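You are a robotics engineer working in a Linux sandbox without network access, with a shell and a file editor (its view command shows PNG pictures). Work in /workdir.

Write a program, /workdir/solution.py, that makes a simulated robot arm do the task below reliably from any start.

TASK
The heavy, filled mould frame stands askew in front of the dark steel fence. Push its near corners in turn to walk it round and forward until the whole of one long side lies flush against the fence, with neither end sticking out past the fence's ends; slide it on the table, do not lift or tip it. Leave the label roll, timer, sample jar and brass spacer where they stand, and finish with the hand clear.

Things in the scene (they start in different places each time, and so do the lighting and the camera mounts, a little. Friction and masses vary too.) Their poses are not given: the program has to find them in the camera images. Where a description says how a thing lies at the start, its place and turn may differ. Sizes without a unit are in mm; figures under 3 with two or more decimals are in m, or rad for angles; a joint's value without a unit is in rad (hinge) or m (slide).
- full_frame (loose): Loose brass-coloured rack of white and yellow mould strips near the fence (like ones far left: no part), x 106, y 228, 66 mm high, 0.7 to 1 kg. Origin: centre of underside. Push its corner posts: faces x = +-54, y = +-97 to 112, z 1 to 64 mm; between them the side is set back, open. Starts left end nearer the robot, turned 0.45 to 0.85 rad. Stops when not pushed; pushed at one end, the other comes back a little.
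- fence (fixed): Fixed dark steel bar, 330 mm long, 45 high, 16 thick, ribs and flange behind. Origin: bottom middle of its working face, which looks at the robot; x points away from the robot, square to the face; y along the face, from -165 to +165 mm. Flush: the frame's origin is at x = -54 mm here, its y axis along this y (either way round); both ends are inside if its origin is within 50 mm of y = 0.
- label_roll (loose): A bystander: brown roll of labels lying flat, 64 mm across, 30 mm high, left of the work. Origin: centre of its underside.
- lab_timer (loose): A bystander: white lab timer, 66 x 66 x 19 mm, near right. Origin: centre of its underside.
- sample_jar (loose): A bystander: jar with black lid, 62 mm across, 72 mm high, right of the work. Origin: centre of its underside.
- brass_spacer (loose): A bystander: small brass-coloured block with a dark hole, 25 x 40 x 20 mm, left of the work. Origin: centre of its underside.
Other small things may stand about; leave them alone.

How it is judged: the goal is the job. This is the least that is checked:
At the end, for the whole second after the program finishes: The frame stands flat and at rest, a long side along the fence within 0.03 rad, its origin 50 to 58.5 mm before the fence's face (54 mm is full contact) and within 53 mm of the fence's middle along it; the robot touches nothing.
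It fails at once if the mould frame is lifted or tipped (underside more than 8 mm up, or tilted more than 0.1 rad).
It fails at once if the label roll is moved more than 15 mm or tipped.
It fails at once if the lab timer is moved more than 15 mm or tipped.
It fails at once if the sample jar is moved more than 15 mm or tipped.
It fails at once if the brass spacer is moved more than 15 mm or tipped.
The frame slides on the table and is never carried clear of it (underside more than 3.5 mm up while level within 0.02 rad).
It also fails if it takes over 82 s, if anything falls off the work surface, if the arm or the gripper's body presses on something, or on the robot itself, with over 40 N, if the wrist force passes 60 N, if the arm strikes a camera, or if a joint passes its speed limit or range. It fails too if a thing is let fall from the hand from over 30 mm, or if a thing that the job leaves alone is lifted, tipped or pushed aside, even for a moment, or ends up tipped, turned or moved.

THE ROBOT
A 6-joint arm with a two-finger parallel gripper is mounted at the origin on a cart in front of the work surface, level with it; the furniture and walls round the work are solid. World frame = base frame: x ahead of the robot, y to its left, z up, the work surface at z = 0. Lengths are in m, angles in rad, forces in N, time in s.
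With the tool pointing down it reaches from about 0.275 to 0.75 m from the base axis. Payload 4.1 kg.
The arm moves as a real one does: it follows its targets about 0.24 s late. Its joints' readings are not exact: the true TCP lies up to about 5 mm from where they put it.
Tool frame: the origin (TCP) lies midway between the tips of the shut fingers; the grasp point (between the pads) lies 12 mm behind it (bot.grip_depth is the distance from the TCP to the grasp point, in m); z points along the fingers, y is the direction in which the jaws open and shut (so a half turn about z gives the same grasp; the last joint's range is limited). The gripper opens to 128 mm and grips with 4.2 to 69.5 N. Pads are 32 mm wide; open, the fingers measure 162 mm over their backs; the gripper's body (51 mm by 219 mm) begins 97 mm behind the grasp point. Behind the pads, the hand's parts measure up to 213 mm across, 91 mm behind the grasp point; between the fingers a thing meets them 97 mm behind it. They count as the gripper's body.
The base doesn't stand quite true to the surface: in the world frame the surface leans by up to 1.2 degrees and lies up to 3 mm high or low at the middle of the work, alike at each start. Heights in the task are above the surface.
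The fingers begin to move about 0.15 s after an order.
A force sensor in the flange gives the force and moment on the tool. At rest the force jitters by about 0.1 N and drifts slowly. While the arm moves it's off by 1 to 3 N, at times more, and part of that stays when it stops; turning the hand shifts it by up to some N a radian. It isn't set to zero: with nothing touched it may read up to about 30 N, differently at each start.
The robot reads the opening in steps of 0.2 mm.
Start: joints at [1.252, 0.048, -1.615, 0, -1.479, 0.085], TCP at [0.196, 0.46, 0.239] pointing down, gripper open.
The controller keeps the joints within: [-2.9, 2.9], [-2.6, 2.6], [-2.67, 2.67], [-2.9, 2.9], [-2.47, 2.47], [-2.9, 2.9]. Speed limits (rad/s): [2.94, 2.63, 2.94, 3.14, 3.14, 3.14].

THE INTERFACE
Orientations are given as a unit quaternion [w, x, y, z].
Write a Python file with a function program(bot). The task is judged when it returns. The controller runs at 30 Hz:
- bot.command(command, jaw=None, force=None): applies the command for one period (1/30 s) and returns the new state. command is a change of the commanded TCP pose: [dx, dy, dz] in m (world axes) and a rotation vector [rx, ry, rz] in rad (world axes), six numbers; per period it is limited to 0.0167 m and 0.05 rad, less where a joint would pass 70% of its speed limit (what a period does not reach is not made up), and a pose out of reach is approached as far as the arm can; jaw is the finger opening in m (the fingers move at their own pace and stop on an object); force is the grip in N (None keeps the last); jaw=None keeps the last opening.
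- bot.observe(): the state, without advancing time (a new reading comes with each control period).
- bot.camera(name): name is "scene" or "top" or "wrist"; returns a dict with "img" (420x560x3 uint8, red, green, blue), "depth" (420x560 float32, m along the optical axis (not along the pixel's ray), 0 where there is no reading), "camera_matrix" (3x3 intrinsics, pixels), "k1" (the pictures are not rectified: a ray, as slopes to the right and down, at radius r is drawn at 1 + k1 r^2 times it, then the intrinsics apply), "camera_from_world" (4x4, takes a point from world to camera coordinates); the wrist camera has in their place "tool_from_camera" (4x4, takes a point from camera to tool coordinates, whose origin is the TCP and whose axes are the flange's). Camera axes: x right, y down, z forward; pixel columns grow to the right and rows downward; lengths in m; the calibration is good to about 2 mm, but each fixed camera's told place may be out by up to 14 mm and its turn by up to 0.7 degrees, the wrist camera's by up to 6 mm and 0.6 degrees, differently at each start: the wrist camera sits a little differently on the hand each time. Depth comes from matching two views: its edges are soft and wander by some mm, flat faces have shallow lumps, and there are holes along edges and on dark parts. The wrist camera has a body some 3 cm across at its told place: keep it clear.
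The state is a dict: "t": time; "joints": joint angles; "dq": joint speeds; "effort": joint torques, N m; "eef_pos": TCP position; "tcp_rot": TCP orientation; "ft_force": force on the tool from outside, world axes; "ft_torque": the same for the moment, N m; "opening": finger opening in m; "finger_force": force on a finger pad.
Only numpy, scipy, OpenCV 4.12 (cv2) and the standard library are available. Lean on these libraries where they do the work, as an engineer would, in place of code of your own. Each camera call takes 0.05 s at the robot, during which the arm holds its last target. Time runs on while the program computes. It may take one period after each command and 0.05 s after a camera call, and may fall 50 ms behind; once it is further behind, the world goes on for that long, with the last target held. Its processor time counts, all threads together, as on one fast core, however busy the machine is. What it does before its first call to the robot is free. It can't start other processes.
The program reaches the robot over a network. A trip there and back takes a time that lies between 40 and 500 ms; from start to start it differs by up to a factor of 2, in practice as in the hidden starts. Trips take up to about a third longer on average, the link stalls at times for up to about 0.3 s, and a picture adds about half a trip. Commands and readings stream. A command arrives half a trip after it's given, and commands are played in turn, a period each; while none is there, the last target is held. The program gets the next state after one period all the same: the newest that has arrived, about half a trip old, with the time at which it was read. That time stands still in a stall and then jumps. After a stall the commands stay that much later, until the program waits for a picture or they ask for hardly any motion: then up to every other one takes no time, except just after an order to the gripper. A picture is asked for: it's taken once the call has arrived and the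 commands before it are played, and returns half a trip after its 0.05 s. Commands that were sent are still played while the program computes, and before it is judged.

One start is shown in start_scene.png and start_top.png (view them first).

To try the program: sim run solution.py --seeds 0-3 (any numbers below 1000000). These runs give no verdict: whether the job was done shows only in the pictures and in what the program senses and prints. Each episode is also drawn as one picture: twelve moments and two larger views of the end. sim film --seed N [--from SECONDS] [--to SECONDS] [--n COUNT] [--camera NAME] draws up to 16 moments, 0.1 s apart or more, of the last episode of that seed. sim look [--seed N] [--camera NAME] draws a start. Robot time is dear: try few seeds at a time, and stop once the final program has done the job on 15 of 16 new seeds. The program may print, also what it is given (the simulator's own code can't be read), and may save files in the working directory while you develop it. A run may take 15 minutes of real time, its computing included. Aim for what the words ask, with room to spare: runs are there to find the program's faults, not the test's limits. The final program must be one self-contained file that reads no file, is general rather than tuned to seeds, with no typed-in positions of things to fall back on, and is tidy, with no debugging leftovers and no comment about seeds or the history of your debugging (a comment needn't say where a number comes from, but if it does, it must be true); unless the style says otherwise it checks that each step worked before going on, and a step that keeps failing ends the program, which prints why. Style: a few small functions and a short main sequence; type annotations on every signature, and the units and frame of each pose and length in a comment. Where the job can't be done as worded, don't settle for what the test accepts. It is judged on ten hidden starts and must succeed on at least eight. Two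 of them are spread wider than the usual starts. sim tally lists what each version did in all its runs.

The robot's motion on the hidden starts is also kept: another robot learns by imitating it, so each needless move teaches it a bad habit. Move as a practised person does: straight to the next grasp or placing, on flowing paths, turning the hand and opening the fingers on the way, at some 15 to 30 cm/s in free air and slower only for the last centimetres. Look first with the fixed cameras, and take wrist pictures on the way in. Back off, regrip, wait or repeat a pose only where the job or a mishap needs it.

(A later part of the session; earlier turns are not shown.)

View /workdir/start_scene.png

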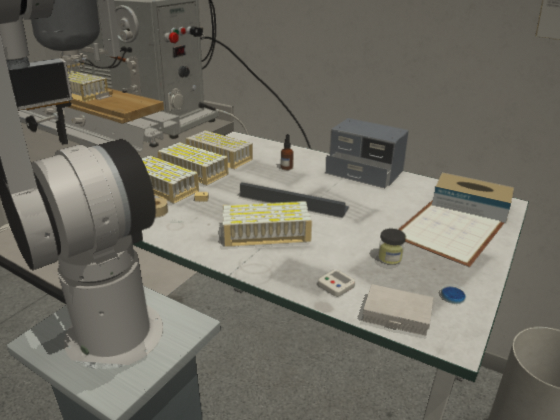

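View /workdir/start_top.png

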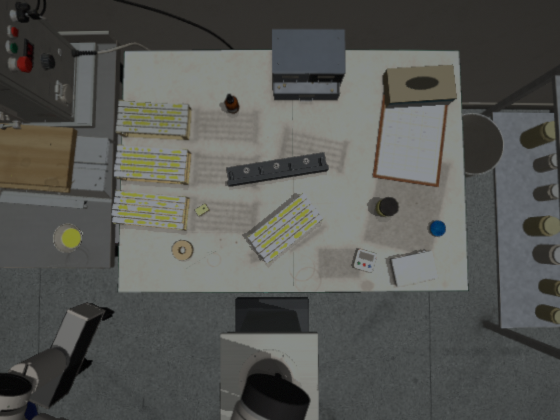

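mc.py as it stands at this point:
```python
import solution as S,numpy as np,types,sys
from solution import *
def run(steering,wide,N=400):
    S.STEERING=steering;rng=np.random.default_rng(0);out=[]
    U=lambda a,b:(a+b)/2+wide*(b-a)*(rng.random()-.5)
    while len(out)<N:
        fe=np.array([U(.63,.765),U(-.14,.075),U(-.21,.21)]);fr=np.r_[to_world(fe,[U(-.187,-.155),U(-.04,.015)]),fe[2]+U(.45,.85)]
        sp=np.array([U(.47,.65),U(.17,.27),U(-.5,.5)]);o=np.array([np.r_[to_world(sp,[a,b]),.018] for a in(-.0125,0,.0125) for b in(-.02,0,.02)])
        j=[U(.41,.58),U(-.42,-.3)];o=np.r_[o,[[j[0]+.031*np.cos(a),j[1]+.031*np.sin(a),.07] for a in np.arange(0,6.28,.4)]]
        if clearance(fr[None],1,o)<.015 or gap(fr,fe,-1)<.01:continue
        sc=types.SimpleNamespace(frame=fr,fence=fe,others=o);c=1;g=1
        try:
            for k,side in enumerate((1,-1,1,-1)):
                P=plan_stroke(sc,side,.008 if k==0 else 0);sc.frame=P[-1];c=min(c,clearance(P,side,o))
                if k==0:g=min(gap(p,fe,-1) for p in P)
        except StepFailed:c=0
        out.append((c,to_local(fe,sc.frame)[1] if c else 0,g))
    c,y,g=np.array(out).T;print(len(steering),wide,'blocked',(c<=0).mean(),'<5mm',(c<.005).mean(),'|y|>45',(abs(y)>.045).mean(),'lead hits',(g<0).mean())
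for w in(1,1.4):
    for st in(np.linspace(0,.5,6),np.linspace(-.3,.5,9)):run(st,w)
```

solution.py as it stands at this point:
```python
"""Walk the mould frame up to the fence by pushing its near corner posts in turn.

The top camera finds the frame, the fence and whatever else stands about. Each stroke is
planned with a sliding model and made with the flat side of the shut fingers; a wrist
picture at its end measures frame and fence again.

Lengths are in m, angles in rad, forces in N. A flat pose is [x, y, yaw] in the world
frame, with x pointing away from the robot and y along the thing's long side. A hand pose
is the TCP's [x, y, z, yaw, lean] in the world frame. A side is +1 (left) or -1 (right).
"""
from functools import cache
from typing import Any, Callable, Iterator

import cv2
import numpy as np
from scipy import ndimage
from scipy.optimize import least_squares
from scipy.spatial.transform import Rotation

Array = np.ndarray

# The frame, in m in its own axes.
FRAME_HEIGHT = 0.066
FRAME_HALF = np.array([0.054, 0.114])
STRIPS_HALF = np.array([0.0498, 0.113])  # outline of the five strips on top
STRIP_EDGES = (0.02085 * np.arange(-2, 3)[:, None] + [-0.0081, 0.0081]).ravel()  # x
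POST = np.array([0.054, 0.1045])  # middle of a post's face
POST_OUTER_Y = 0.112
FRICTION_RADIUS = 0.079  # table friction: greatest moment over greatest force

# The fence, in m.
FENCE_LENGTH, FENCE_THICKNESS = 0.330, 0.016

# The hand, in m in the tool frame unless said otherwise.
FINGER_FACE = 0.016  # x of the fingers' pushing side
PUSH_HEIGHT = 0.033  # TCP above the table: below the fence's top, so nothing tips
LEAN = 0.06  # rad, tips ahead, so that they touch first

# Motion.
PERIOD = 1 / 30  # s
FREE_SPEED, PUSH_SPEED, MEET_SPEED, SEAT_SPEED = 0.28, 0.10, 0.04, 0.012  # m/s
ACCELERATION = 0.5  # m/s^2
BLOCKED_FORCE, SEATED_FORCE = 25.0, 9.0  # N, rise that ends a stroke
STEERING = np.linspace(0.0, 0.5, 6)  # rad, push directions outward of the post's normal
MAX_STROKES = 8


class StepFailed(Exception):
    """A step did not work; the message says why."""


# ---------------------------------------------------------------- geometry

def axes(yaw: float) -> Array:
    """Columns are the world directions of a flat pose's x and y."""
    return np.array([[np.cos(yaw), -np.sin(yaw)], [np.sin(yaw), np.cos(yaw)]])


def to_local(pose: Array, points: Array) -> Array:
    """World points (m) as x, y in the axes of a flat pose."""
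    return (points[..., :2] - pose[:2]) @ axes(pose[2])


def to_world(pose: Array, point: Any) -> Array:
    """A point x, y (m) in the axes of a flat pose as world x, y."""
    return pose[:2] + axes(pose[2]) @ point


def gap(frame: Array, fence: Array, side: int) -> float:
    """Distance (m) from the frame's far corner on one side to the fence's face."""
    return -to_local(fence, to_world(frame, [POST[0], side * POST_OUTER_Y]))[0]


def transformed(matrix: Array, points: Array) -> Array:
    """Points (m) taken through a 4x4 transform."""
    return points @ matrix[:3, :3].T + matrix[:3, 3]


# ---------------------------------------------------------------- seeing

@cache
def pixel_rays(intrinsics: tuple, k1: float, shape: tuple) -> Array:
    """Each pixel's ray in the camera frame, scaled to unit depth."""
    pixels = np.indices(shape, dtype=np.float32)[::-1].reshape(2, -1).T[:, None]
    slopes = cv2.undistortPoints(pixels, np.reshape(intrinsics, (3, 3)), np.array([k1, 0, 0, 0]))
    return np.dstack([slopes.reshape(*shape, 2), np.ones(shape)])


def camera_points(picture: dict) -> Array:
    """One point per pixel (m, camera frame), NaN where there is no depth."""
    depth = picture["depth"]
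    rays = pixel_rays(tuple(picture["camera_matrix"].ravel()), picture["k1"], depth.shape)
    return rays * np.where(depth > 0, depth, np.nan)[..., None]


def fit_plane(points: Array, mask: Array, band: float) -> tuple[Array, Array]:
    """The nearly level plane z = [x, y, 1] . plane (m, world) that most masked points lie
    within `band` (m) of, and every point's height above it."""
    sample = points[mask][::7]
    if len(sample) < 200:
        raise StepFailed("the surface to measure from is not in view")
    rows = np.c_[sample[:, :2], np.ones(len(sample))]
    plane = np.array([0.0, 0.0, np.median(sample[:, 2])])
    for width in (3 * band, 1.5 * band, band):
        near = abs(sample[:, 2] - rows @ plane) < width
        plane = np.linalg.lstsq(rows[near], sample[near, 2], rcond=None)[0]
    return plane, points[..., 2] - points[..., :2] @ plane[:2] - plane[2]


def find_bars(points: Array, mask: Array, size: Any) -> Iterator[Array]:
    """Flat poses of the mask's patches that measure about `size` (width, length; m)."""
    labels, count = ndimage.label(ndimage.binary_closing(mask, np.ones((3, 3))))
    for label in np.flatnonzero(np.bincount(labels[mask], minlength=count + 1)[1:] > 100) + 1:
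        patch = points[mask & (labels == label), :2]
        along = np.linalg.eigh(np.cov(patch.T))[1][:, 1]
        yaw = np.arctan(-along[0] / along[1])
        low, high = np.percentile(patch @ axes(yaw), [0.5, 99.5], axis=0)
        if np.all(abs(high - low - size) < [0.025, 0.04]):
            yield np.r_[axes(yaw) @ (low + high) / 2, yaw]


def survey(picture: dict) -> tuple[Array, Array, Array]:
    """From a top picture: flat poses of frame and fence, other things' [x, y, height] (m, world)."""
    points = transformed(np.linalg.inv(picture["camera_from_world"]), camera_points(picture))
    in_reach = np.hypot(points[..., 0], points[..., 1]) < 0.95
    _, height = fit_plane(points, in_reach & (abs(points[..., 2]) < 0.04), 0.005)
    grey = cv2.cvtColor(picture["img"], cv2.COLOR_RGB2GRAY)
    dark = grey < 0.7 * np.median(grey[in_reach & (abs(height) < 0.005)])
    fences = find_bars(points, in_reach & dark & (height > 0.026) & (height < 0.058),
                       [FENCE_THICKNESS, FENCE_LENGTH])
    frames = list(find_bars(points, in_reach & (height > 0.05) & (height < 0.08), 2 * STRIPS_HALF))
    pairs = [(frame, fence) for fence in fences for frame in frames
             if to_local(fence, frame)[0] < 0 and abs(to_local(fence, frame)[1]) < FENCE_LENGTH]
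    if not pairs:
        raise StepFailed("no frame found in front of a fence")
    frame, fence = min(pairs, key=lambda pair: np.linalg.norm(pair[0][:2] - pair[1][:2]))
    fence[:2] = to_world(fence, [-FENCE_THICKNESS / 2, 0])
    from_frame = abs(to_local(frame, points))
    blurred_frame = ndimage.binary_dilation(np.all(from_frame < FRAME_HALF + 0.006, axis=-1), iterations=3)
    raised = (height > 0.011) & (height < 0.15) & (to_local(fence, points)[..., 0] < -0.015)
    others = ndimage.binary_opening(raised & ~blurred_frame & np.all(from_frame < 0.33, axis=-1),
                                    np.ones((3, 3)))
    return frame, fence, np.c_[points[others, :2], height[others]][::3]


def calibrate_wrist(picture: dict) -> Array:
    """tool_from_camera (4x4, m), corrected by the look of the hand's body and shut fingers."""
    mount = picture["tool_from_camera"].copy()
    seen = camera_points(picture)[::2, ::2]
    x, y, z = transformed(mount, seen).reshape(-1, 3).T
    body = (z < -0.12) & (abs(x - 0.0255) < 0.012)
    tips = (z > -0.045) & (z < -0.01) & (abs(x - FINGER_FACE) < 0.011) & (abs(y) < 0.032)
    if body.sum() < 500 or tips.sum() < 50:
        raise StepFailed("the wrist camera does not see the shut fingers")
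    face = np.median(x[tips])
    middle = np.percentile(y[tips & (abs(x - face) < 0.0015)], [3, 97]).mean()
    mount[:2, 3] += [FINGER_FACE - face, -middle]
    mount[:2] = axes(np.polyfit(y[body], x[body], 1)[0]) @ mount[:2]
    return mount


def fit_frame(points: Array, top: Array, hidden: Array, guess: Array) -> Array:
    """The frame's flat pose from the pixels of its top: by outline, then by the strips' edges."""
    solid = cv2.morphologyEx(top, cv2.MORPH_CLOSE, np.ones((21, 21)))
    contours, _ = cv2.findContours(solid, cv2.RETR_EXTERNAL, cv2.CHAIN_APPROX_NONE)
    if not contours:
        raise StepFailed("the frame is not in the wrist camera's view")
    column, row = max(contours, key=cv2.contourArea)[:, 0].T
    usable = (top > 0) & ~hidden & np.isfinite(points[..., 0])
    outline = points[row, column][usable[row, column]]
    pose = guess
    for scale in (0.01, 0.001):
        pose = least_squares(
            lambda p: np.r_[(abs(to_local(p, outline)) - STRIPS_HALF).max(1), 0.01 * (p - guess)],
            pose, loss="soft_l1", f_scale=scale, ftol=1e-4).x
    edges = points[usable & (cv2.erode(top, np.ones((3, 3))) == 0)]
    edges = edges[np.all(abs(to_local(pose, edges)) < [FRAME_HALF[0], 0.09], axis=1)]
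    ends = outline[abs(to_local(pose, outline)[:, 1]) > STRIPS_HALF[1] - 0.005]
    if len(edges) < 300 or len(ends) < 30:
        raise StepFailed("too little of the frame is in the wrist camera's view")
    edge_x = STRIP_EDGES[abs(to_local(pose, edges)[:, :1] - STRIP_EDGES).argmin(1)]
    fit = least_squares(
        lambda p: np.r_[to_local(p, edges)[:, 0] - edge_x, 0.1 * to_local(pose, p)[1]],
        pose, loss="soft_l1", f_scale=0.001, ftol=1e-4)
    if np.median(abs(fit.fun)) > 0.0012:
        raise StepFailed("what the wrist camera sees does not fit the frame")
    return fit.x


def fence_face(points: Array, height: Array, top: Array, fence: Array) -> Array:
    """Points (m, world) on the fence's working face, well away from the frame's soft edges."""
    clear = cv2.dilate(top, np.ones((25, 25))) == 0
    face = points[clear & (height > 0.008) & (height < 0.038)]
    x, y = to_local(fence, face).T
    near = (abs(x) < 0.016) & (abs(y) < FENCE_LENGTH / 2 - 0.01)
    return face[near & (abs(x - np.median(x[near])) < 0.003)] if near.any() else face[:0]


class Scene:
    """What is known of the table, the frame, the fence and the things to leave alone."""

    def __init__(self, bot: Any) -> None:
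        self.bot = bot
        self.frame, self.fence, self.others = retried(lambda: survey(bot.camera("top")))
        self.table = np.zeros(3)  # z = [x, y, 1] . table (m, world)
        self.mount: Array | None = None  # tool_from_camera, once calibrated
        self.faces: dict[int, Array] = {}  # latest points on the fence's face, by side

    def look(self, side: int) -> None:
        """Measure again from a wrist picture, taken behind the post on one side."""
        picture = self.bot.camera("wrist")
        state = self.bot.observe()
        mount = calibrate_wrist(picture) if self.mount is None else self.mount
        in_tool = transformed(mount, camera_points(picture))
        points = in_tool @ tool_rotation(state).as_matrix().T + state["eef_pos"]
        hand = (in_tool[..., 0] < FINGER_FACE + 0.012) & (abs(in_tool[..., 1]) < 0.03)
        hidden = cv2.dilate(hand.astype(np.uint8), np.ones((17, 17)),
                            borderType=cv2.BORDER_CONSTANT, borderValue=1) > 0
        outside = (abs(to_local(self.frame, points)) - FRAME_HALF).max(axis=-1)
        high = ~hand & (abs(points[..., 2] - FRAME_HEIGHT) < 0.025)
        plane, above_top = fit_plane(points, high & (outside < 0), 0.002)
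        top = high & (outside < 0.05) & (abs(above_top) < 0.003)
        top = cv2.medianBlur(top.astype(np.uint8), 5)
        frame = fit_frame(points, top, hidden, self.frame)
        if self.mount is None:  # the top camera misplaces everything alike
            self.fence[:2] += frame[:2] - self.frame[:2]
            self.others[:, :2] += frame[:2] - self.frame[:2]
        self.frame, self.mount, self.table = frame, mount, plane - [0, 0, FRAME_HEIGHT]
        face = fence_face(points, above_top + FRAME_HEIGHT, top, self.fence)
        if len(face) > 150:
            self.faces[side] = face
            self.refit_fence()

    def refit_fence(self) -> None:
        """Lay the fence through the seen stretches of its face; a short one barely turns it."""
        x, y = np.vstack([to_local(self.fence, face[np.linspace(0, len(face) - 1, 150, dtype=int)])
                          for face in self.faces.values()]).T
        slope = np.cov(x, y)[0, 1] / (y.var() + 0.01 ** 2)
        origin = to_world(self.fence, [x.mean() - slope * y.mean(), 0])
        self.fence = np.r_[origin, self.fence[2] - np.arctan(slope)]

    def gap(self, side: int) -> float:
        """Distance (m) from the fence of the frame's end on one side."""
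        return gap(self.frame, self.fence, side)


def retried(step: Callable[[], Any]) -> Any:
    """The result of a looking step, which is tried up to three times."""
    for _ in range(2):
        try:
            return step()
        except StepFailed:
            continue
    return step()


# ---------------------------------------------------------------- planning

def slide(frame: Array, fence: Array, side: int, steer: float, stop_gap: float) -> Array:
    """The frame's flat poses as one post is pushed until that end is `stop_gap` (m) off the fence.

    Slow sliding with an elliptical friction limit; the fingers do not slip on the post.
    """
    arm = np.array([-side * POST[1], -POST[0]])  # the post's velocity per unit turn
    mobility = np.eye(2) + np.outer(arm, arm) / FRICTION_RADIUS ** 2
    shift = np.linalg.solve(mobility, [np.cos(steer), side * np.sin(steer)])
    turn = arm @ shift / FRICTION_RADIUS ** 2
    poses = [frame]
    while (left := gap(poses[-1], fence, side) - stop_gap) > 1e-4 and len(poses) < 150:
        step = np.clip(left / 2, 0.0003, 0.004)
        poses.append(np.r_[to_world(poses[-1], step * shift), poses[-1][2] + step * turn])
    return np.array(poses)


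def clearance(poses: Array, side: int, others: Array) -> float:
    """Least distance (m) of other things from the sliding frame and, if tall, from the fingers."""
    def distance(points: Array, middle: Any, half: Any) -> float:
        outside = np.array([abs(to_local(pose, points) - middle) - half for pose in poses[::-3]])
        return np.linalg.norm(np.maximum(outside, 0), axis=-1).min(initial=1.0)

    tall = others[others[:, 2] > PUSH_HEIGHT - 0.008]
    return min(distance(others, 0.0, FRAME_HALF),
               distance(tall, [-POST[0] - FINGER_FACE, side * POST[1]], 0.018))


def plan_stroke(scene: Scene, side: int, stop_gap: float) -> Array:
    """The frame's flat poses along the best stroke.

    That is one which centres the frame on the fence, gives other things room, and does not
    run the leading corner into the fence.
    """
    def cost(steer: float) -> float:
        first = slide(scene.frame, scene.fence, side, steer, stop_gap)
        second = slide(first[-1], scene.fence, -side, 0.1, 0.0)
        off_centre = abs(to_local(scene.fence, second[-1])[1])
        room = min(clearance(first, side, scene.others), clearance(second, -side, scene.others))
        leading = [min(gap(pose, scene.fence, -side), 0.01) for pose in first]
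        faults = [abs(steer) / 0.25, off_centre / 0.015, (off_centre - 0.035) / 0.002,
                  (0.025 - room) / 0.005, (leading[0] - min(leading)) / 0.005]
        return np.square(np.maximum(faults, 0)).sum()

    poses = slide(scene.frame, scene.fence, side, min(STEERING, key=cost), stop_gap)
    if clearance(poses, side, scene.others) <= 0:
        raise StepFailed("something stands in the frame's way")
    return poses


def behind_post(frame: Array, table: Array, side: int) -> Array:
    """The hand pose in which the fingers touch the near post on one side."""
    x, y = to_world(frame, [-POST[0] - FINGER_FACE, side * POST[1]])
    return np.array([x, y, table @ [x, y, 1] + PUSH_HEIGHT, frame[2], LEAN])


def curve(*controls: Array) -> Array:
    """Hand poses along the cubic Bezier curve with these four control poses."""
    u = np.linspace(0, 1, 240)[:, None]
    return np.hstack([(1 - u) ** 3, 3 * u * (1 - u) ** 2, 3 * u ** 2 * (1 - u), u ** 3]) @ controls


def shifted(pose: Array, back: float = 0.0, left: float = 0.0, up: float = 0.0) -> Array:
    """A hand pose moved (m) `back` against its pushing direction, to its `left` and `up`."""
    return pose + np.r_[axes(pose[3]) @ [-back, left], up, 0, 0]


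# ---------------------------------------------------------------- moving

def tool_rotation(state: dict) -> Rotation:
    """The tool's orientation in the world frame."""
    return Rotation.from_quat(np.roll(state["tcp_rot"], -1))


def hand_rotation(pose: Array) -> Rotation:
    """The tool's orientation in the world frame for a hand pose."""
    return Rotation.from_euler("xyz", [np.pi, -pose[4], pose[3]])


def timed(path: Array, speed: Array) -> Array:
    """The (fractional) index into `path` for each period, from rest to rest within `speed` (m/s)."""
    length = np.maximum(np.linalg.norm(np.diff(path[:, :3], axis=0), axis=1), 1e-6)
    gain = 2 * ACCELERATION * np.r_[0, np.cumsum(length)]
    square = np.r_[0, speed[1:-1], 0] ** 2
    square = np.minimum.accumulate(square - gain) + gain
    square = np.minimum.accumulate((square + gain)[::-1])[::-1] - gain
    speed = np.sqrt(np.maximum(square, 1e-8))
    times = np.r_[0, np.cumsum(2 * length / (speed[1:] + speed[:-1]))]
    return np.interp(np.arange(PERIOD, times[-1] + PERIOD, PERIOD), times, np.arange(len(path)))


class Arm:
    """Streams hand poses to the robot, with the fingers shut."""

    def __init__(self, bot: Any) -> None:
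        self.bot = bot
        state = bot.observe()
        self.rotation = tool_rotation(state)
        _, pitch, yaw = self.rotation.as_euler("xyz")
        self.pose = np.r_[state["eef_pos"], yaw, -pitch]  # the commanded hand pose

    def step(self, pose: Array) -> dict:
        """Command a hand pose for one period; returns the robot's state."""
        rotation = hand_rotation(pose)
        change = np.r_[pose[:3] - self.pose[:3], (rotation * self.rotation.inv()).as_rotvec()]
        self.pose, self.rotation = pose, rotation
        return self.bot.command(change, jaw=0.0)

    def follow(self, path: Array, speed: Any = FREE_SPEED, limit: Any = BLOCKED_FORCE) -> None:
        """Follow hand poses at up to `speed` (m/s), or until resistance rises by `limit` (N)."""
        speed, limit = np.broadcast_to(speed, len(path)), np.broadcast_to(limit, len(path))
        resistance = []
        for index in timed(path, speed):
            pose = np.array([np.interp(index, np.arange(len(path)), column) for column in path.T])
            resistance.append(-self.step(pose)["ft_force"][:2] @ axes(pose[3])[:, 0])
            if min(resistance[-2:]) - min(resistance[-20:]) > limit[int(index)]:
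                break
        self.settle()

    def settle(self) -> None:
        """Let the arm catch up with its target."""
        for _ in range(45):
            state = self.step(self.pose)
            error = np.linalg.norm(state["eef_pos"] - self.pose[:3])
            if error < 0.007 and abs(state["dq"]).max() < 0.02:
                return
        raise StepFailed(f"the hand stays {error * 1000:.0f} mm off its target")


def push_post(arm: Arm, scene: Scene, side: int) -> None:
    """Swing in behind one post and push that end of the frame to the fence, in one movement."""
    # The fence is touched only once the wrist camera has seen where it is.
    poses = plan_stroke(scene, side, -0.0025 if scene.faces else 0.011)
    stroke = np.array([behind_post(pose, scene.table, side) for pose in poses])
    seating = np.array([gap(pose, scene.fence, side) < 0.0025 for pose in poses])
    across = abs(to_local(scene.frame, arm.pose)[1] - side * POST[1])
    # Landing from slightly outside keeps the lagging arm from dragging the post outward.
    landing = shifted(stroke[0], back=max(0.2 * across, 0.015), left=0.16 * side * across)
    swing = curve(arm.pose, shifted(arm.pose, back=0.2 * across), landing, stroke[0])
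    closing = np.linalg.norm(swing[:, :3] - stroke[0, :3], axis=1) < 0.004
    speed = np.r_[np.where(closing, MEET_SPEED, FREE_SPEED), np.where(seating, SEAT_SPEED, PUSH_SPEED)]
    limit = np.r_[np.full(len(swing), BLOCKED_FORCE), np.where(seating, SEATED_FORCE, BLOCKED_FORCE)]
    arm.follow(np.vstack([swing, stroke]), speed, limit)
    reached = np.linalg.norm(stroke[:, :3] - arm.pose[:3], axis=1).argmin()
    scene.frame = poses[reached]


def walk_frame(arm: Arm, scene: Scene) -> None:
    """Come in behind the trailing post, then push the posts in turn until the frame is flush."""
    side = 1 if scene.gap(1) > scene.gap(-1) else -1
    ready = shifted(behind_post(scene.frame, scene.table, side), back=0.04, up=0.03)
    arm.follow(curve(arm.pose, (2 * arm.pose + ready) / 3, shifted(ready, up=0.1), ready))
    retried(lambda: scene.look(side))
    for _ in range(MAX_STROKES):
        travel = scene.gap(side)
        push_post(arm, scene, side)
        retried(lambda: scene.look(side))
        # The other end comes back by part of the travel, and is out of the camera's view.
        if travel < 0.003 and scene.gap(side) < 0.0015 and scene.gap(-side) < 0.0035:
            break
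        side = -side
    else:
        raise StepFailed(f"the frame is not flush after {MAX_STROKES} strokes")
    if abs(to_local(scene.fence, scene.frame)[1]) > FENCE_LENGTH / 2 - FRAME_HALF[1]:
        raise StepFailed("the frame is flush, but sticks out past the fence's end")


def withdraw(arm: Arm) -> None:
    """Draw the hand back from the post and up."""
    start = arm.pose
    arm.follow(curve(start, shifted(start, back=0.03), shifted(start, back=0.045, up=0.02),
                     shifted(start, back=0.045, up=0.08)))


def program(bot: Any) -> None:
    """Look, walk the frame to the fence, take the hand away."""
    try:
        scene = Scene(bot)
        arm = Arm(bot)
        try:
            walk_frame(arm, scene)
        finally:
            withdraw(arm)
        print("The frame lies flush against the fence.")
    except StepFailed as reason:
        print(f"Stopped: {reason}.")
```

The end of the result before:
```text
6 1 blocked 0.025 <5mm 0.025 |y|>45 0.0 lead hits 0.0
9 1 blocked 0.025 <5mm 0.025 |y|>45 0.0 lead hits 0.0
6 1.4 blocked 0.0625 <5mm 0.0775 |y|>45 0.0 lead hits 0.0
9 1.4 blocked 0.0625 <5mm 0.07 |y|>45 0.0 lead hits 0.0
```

```bash
cd /workdir; sed -i 's|(0.025 - room) / 0.005, (leading|(0.025 - room) / 0.005, (0.008 - room) / 0.0005, (leading|' solution.py; python3 mc.py
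```

```text
6 1 blocked 0.025 <5mm 0.025 |y|>45 0.0 lead hits 0.0
9 1 blocked 0.0225 <5mm 0.025 |y|>45 0.0 lead hits 0.0
6 1.4 blocked 0.0475 <5mm 0.06 |y|>45 0.005 lead hits 0.0
9 1.4 blocked 0.0425 <5mm 0.0525 |y|>45 0.005 lead hits 0.0025
```

```bash
cd /workdir; python3 - <<'E'
s=open('solution.py').read()
def r(a,b):
    global s
    assert s.count(a)==1,a
    s=s.replace(a,b)
r("-side, 0.1, 0.0)","-side, STEERING[1], 0.0)")
a=s.index("        faults = [");b=s.index("        return np.square")
s=s[:a]+'''        faults = [steer / 0.25,
                  off_centre / 0.015, (off_centre - 0.035) / 0.002,  # mild, then steep
                  (0.025 - room) / 0.005, (0.008 - room) / 0.0005,
                  (leading[0] - min(leading)) / 0.005]
'''+s[b:]
r('''shifted(start, back=0.03), shifted(start, back=0.045, up=0.02),
                     shifted(start, back=0.045, up=0.08)))''','''shifted(start, back=0.025), shifted(start, back=0.03, up=0.02),
                     shifted(start, back=0.03, up=0.08)))''')
open('solution.py','w').write(s)
E
cat solution.py harness.py > dev.py; cat >> dev.py <<'E'
_sv=survey
def survey(p):
    fr,fe,o=_sv(p);fe[:2]=to_world(fe,[0,.045]);return fr,fe,o
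E
sim run dev.py --seeds 5,20; sed -n 175,440p solution.py
```

```text
seed 5: ran (19.92 s, 0.23 s of it while the program computed)
  peaks (forces smoothed over 0.04 s; joint_speed as a share of its limit): {'wrist_N': 10.54, 'joint_speed': 0.26}
  printed:
    t3.4 s+1 pred [-185.973, -65.542, 0.49] seen [-186.698, -63.986, 0.483] gaps 190.9 86.9 tcp [-110.0, 102.2] F max 0 end -1 dfence -0.7 0.000 n0 cpu 0.04
       steer 0.49 clear 126
    t7.2 s+1 pred [-124.706, -37.283, -0.803] seen [-123.892, -40.841, -0.775] gaps 7.0 163.7 tcp [-70.4, 108.3] F max 1 end -1 dfence -4.4 0.013 n1833 cpu 0.03
       steer 0.09 clear 152
    t11.0 s-1 pred [-55.922, -37.445, 0.04] seen [-58.582, -38.168, 0.043] gaps 9.5 -0.2 tcp [-70.2, -102.8] F max 9 end 9 dfence 0.0 0.000 n0 cpu 0.03
       steer 0.39 clear 151
    t13.5 s+1 pred [-54.116, -37.4, -0.025] seen [-54.061, -39.433, -0.01] gaps -1.0 1.2 tcp [-70.1, 106.6] F max 7 end 7 dfence -0.5 -0.004 n946 cpu 0.03
       steer -0.00 clear 154
    t15.7 s-1 pred [-52.493, -38.475, 0.008] seen [-54.02, -36.711, 0.01] gaps 1.1 -1.1 tcp [-70.0, -105.2] F max 6 end 6 dfence 0.0 0.000 n0 cpu 0.03
    The frame lies flush against the fence.
    done at 16.925
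    VERIFY x -51.0 y -2 yaw 0.0003
    file 122858073556
seed 20: ran (20.22 s, 0.21 s of it while the program computed)
  peaks (forces smoothed over 0.04 s; joint_speed as a share of its limit): {'wrist_N': 11.07, 'joint_speed': 0.31}
  printed:
    t3.8 s+1 pred [-173.715, -101.625, 0.861] seen [-172.061, -83.029, 0.862] gaps 221.9 51.9 tcp [-124.6, 93.7] F max 1 end -0 dfence 1.7 0.000 n0 cpu 0.04
       steer 0.49 clear 105
    t8.0 s+1 pred [-116.445, -36.041, -0.602] seen [-114.845, -40.522, -0.564] gaps 9.3 129.1 tcp [-69.9, 110.0] F max 1 end -4 dfence -2.1 0.014 n2340 cpu 0.03
       steer -0.01 clear 136
    t11.6 s-1 pred [-55.906, -23.552, 0.041] seen [-58.328, -25.124, 0.042] gaps 9.1 -0.3 tcp [-69.7, -102.2] F max 9 end 9 dfence 0.0 0.000 n0 cpu 0.03
       steer 0.09 clear 167
    t14.0 s+1 pred [-52.0, -27.764, -0.007] seen [-52.482, -27.968, 0.004] gaps -1.1 -1.9 tcp [-69.8, 105.0] F max 6 end 6 dfence -1.3 -0.011 n644 cpu 0.03
       steer -0.00 clear 149
    t16.0 s-1 pred [-52.209, -27.798, 0.007] seen [-53.052, -25.869, 0.008] gaps -0.0 -1.9 tcp [-70.0, -105.8] F max 1 end 1 dfence 0.0 0.000 n0 cpu 0.03
    The frame lies flush against the fence.
    done at 17.2667
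    VERIFY x -51.4 y 11 yaw 0.0054
    file 122504009327
seed 5 drawn, picture: /workdir/pics/film_42_5.png
seed 20 drawn, picture: /workdir/pics/film_42_20.png
2 run
            pose, loss="soft_l1", f_scale=scale, ftol=1e-4).x
    edges = points[usable & (cv2.erode(top, np.ones((3, 3))) == 0)]
    edges = edges[np.all(abs(to_local(pose, edges)) < [FRAME_HALF[0], 0.09], axis=1)]
    ends = outline[abs(to_local(pose, outline)[:, 1]) > STRIPS_HALF[1] - 0.005]
    if len(edges) < 300 or len(ends) < 30:
        raise StepFailed("too little of the frame is in the wrist camera's view")
    edge_x = STRIP_EDGES[abs(to_local(pose, edges)[:, :1] - STRIP_EDGES).argmin(1)]
    fit = least_squares(
        lambda p: np.r_[to_local(p, edges)[:, 0] - edge_x, 0.1 * to_local(pose, p)[1]],
        pose, loss="soft_l1", f_scale=0.001, ftol=1e-4)
    if np.median(abs(fit.fun)) > 0.0012:
        raise StepFailed("what the wrist camera sees does not fit the frame")
    return fit.x


def fence_face(points: Array, height: Array, top: Array, fence: Array) -> Array:
    """Points (m, world) on the fence's working face, well away from the frame's soft edges."""
    clear = cv2.dilate(top, np.ones((25, 25))) == 0
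    face = points[clear & (height > 0.008) & (height < 0.038)]
    x, y = to_local(fence, face).T
    near = (abs(x) < 0.016) & (abs(y) < FENCE_LENGTH / 2 - 0.01)
    return face[near & (abs(x - np.median(x[near])) < 0.003)] if near.any() else face[:0]


class Scene:
    """What is known of the table, the frame, the fence and the things to leave alone."""

    def __init__(self, bot: Any) -> None:
        self.bot = bot
        self.frame, self.fence, self.others = retried(lambda: survey(bot.camera("top")))
        self.table = np.zeros(3)  # z = [x, y, 1] . table (m, world)
        self.mount: Array | None = None  # tool_from_camera, once calibrated
        self.faces: dict[int, Array] = {}  # latest points on the fence's face, by side

    def look(self, side: int) -> None:
        """Measure again from a wrist picture, taken behind the post on one side."""
        picture = self.bot.camera("wrist")
        state = self.bot.observe()
        mount = calibrate_wrist(picture) if self.mount is None else self.mount
        in_tool = transformed(mount, camera_points(picture))
        points = in_tool @ tool_rotation(state).as_matrix().T + state["eef_pos"]
        hand = (in_tool[..., 0] < FINGER_FACE + 0.012) & (abs(in_tool[..., 1]) < 0.03)
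        hidden = cv2.dilate(hand.astype(np.uint8), np.ones((17, 17)),
                            borderType=cv2.BORDER_CONSTANT, borderValue=1) > 0
        outside = (abs(to_local(self.frame, points)) - FRAME_HALF).max(axis=-1)
        high = ~hand & (abs(points[..., 2] - FRAME_HEIGHT) < 0.025)
        plane, above_top = fit_plane(points, high & (outside < 0), 0.002)
        top = high & (outside < 0.05) & (abs(above_top) < 0.003)
        top = cv2.medianBlur(top.astype(np.uint8), 5)
        frame = fit_frame(points, top, hidden, self.frame)
        if self.mount is None:  # the top camera misplaces everything alike
            self.fence[:2] += frame[:2] - self.frame[:2]
            self.others[:, :2] += frame[:2] - self.frame[:2]
        self.frame, self.mount, self.table = frame, mount, plane - [0, 0, FRAME_HEIGHT]
        face = fence_face(points, above_top + FRAME_HEIGHT, top, self.fence)
        if len(face) > 150:
            self.faces[side] = face
            self.refit_fence()

    def refit_fence(self) -> None:
        """Lay the fence through the seen stretches of its face; a short one barely turns it."""
        x, y = np.vstack([to_local(self.fence, face[np.linspace(0, len(face) - 1, 150, dtype=int)])
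                          for face in self.faces.values()]).T
        slope = np.cov(x, y)[0, 1] / (y.var() + 0.01 ** 2)
        origin = to_world(self.fence, [x.mean() - slope * y.mean(), 0])
        self.fence = np.r_[origin, self.fence[2] - np.arctan(slope)]

    def gap(self, side: int) -> float:
        """Distance (m) from the fence of the frame's end on one side."""
        return gap(self.frame, self.fence, side)


def retried(step: Callable[[], Any]) -> Any:
    """The result of a looking step, which is tried up to three times."""
    for _ in range(2):
        try:
            return step()
        except StepFailed:
            continue
    return step()


# ---------------------------------------------------------------- planning

def slide(frame: Array, fence: Array, side: int, steer: float, stop_gap: float) -> Array:
    """The frame's flat poses as one post is pushed until that end is `stop_gap` (m) off the fence.

    Slow sliding with an elliptical friction limit; the fingers do not slip on the post.
    """
    arm = np.array([-side * POST[1], -POST[0]])  # the post's velocity per unit turn
    mobility = np.eye(2) + np.outer(arm, arm) / FRICTION_RADIUS ** 2
    shift = np.linalg.solve(mobility, [np.cos(steer), side * np.sin(steer)])
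    turn = arm @ shift / FRICTION_RADIUS ** 2
    poses = [frame]
    while (left := gap(poses[-1], fence, side) - stop_gap) > 1e-4 and len(poses) < 150:
        step = np.clip(left / 2, 0.0003, 0.004)
        poses.append(np.r_[to_world(poses[-1], step * shift), poses[-1][2] + step * turn])
    return np.array(poses)


def clearance(poses: Array, side: int, others: Array) -> float:
    """Least distance (m) of other things from the sliding frame and, if tall, from the fingers."""
    def distance(points: Array, middle: Any, half: Any) -> float:
        outside = np.array([abs(to_local(pose, points) - middle) - half for pose in poses[::-3]])
        return np.linalg.norm(np.maximum(outside, 0), axis=-1).min(initial=1.0)

    tall = others[others[:, 2] > PUSH_HEIGHT - 0.008]
    return min(distance(others, 0.0, FRAME_HALF),
               distance(tall, [-POST[0] - FINGER_FACE, side * POST[1]], 0.018))


def plan_stroke(scene: Scene, side: int, stop_gap: float) -> Array:
    """The frame's flat poses along the best stroke.

    That is one which centres the frame on the fence, gives other things room, and does not
    run the leading corner into the fence.
    """
    def cost(steer: float) -> float:
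        first = slide(scene.frame, scene.fence, side, steer, stop_gap)
        second = slide(first[-1], scene.fence, -side, STEERING[1], 0.0)
        off_centre = abs(to_local(scene.fence, second[-1])[1])
        room = min(clearance(first, side, scene.others), clearance(second, -side, scene.others))
        leading = [min(gap(pose, scene.fence, -side), 0.01) for pose in first]
        faults = [steer / 0.25,
                  off_centre / 0.015, (off_centre - 0.035) / 0.002,  # mild, then steep
                  (0.025 - room) / 0.005, (0.008 - room) / 0.0005,
                  (leading[0] - min(leading)) / 0.005]
        return np.square(np.maximum(faults, 0)).sum()

    poses = slide(scene.frame, scene.fence, side, min(STEERING, key=cost), stop_gap)
    if clearance(poses, side, scene.others) <= 0:
        raise StepFailed("something stands in the frame's way")
    return poses


def behind_post(frame: Array, table: Array, side: int) -> Array:
    """The hand pose in which the fingers touch the near post on one side."""
    x, y = to_world(frame, [-POST[0] - FINGER_FACE, side * POST[1]])
    return np.array([x, y, table @ [x, y, 1] + PUSH_HEIGHT, frame[2], LEAN])


def curve(*controls: Array) -> Array:
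    """Hand poses along the cubic Bezier curve with these four control poses."""
    u = np.linspace(0, 1, 240)[:, None]
    return np.hstack([(1 - u) ** 3, 3 * u * (1 - u) ** 2, 3 * u ** 2 * (1 - u), u ** 3]) @ controls


def shifted(pose: Array, back: float = 0.0, left: float = 0.0, up: float = 0.0) -> Array:
    """A hand pose moved (m) `back` against its pushing direction, to its `left` and `up`."""
    return pose + np.r_[axes(pose[3]) @ [-back, left], up, 0, 0]


# ---------------------------------------------------------------- moving

def tool_rotation(state: dict) -> Rotation:
    """The tool's orientation in the world frame."""
    return Rotation.from_quat(np.roll(state["tcp_rot"], -1))


def hand_rotation(pose: Array) -> Rotation:
    """The tool's orientation in the world frame for a hand pose."""
    return Rotation.from_euler("xyz", [np.pi, -pose[4], pose[3]])


def timed(path: Array, speed: Array) -> Array:
    """The (fractional) index into `path` for each period, from rest to rest within `speed` (m/s)."""
    length = np.maximum(np.linalg.norm(np.diff(path[:, :3], axis=0), axis=1), 1e-6)
    gain = 2 * ACCELERATION * np.r_[0, np.cumsum(length)]
    square = np.r_[0, speed[1:-1], 0] ** 2
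    square = np.minimum.accumulate(square - gain) + gain
    square = np.minimum.accumulate((square + gain)[::-1])[::-1] - gain
    speed = np.sqrt(np.maximum(square, 1e-8))
    times = np.r_[0, np.cumsum(2 * length / (speed[1:] + speed[:-1]))]
    return np.interp(np.arange(PERIOD, times[-1] + PERIOD, PERIOD), times, np.arange(len(path)))


class Arm:
    """Streams hand poses to the robot, with the fingers shut."""

    def __init__(self, bot: Any) -> None:
        self.bot = bot
        state = bot.observe()
        self.rotation = tool_rotation(state)
        _, pitch, yaw = self.rotation.as_euler("xyz")
        self.pose = np.r_[state["eef_pos"], yaw, -pitch]  # the commanded hand pose

    def step(self, pose: Array) -> dict:
        """Command a hand pose for one period; returns the robot's state."""
        rotation = hand_rotation(pose)
        change = np.r_[pose[:3] - self.pose[:3], (rotation * self.rotation.inv()).as_rotvec()]
        self.pose, self.rotation = pose, rotation
        return self.bot.command(change, jaw=0.0)

    def follow(self, path: Array, speed: Any = FREE_SPEED, limit: Any = BLOCKED_FORCE) -> None:
        """Follow hand poses at up to `speed` (m/s), or until resistance rises by `limit` (N)."""
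        speed, limit = np.broadcast_to(speed, len(path)), np.broadcast_to(limit, len(path))
        resistance = []
        for index in timed(path, speed):
            pose = np.array([np.interp(index, np.arange(len(path)), column) for column in path.T])
            resistance.append(-self.step(pose)["ft_force"][:2] @ axes(pose[3])[:, 0])
            if min(resistance[-2:]) - min(resistance[-20:]) > limit[int(index)]:
                break
        self.settle()

    def settle(self) -> None:
        """Let the arm catch up with its target."""
        for _ in range(45):
            state = self.step(self.pose)
            error = np.linalg.norm(state["eef_pos"] - self.pose[:3])
            if error < 0.007 and abs(state["dq"]).max() < 0.02:
                return
        raise StepFailed(f"the hand stays {error * 1000:.0f} mm off its target")


def push_post(arm: Arm, scene: Scene, side: int) -> None:
    """Swing in behind one post and push that end of the frame to the fence, in one movement."""
    # The fence is touched only once the wrist camera has seen where it is.
    poses = plan_stroke(scene, side, -0.0025 if scene.faces else 0.011)
    stroke = np.array([behind_post(pose, scene.table, side) for pose in poses])
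    seating = np.array([gap(pose, scene.fence, side) < 0.0025 for pose in poses])
    across = abs(to_local(scene.frame, arm.pose)[1] - side * POST[1])
    # Landing from slightly outside keeps the lagging arm from dragging the post outward.
    landing = shifted(stroke[0], back=max(0.2 * across, 0.015), left=0.16 * side * across)
    swing = curve(arm.pose, shifted(arm.pose, back=0.2 * across), landing, stroke[0])
    closing = np.linalg.norm(swing[:, :3] - stroke[0, :3], axis=1) < 0.004
    speed = np.r_[np.where(closing, MEET_SPEED, FREE_SPEED), np.where(seating, SEAT_SPEED, PUSH_SPEED)]
    limit = np.r_[np.full(len(swing), BLOCKED_FORCE), np.where(seating, SEATED_FORCE, BLOCKED_FORCE)]
    arm.follow(np.vstack([swing, stroke]), speed, limit)
    reached = np.linalg.norm(stroke[:, :3] - arm.pose[:3], axis=1).argmin()
    scene.frame = poses[reached]


def walk_frame(arm: Arm, scene: Scene) -> None:
    """Come in behind the trailing post, then push the posts in turn until the frame is flush."""
    side = 1 if scene.gap(1) > scene.gap(-1) else -1
    ready = shifted(behind_post(scene.frame, scene.table, side), back=0.04, up=0.03)
    arm.follow(curve(arm.pose, (2 * arm.pose + ready) / 3, shifted(ready, up=0.1), ready))
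    retried(lambda: scene.look(side))
    for _ in range(MAX_STROKES):
        travel = scene.gap(side)
        push_post(arm, scene, side)
        retried(lambda: scene.look(side))
        # The other end comes back by part of the travel, and is out of the camera's view.
        if travel < 0.003 and scene.gap(side) < 0.0015 and scene.gap(-side) < 0.0035:
            break
        side = -side
    else:
        raise StepFailed(f"the frame is not flush after {MAX_STROKES} strokes")
    if abs(to_local(scene.fence, scene.frame)[1]) > FENCE_LENGTH / 2 - FRAME_HALF[1]:
        raise StepFailed("the frame is flush, but sticks out past the fence's end")


def withdraw(arm: Arm) -> None:
    """Draw the hand back from the post and up."""
    start = arm.pose
    arm.follow(curve(start, shifted(start, back=0.025), shifted(start, back=0.03, up=0.02),
                     shifted(start, back=0.03, up=0.08)))


def program(bot: Any) -> None:
    """Look, walk the frame to the fence, take the hand away."""
    try:
        scene = Scene(bot)
        arm = Arm(bot)
        try:
            walk_frame(arm, scene)
```

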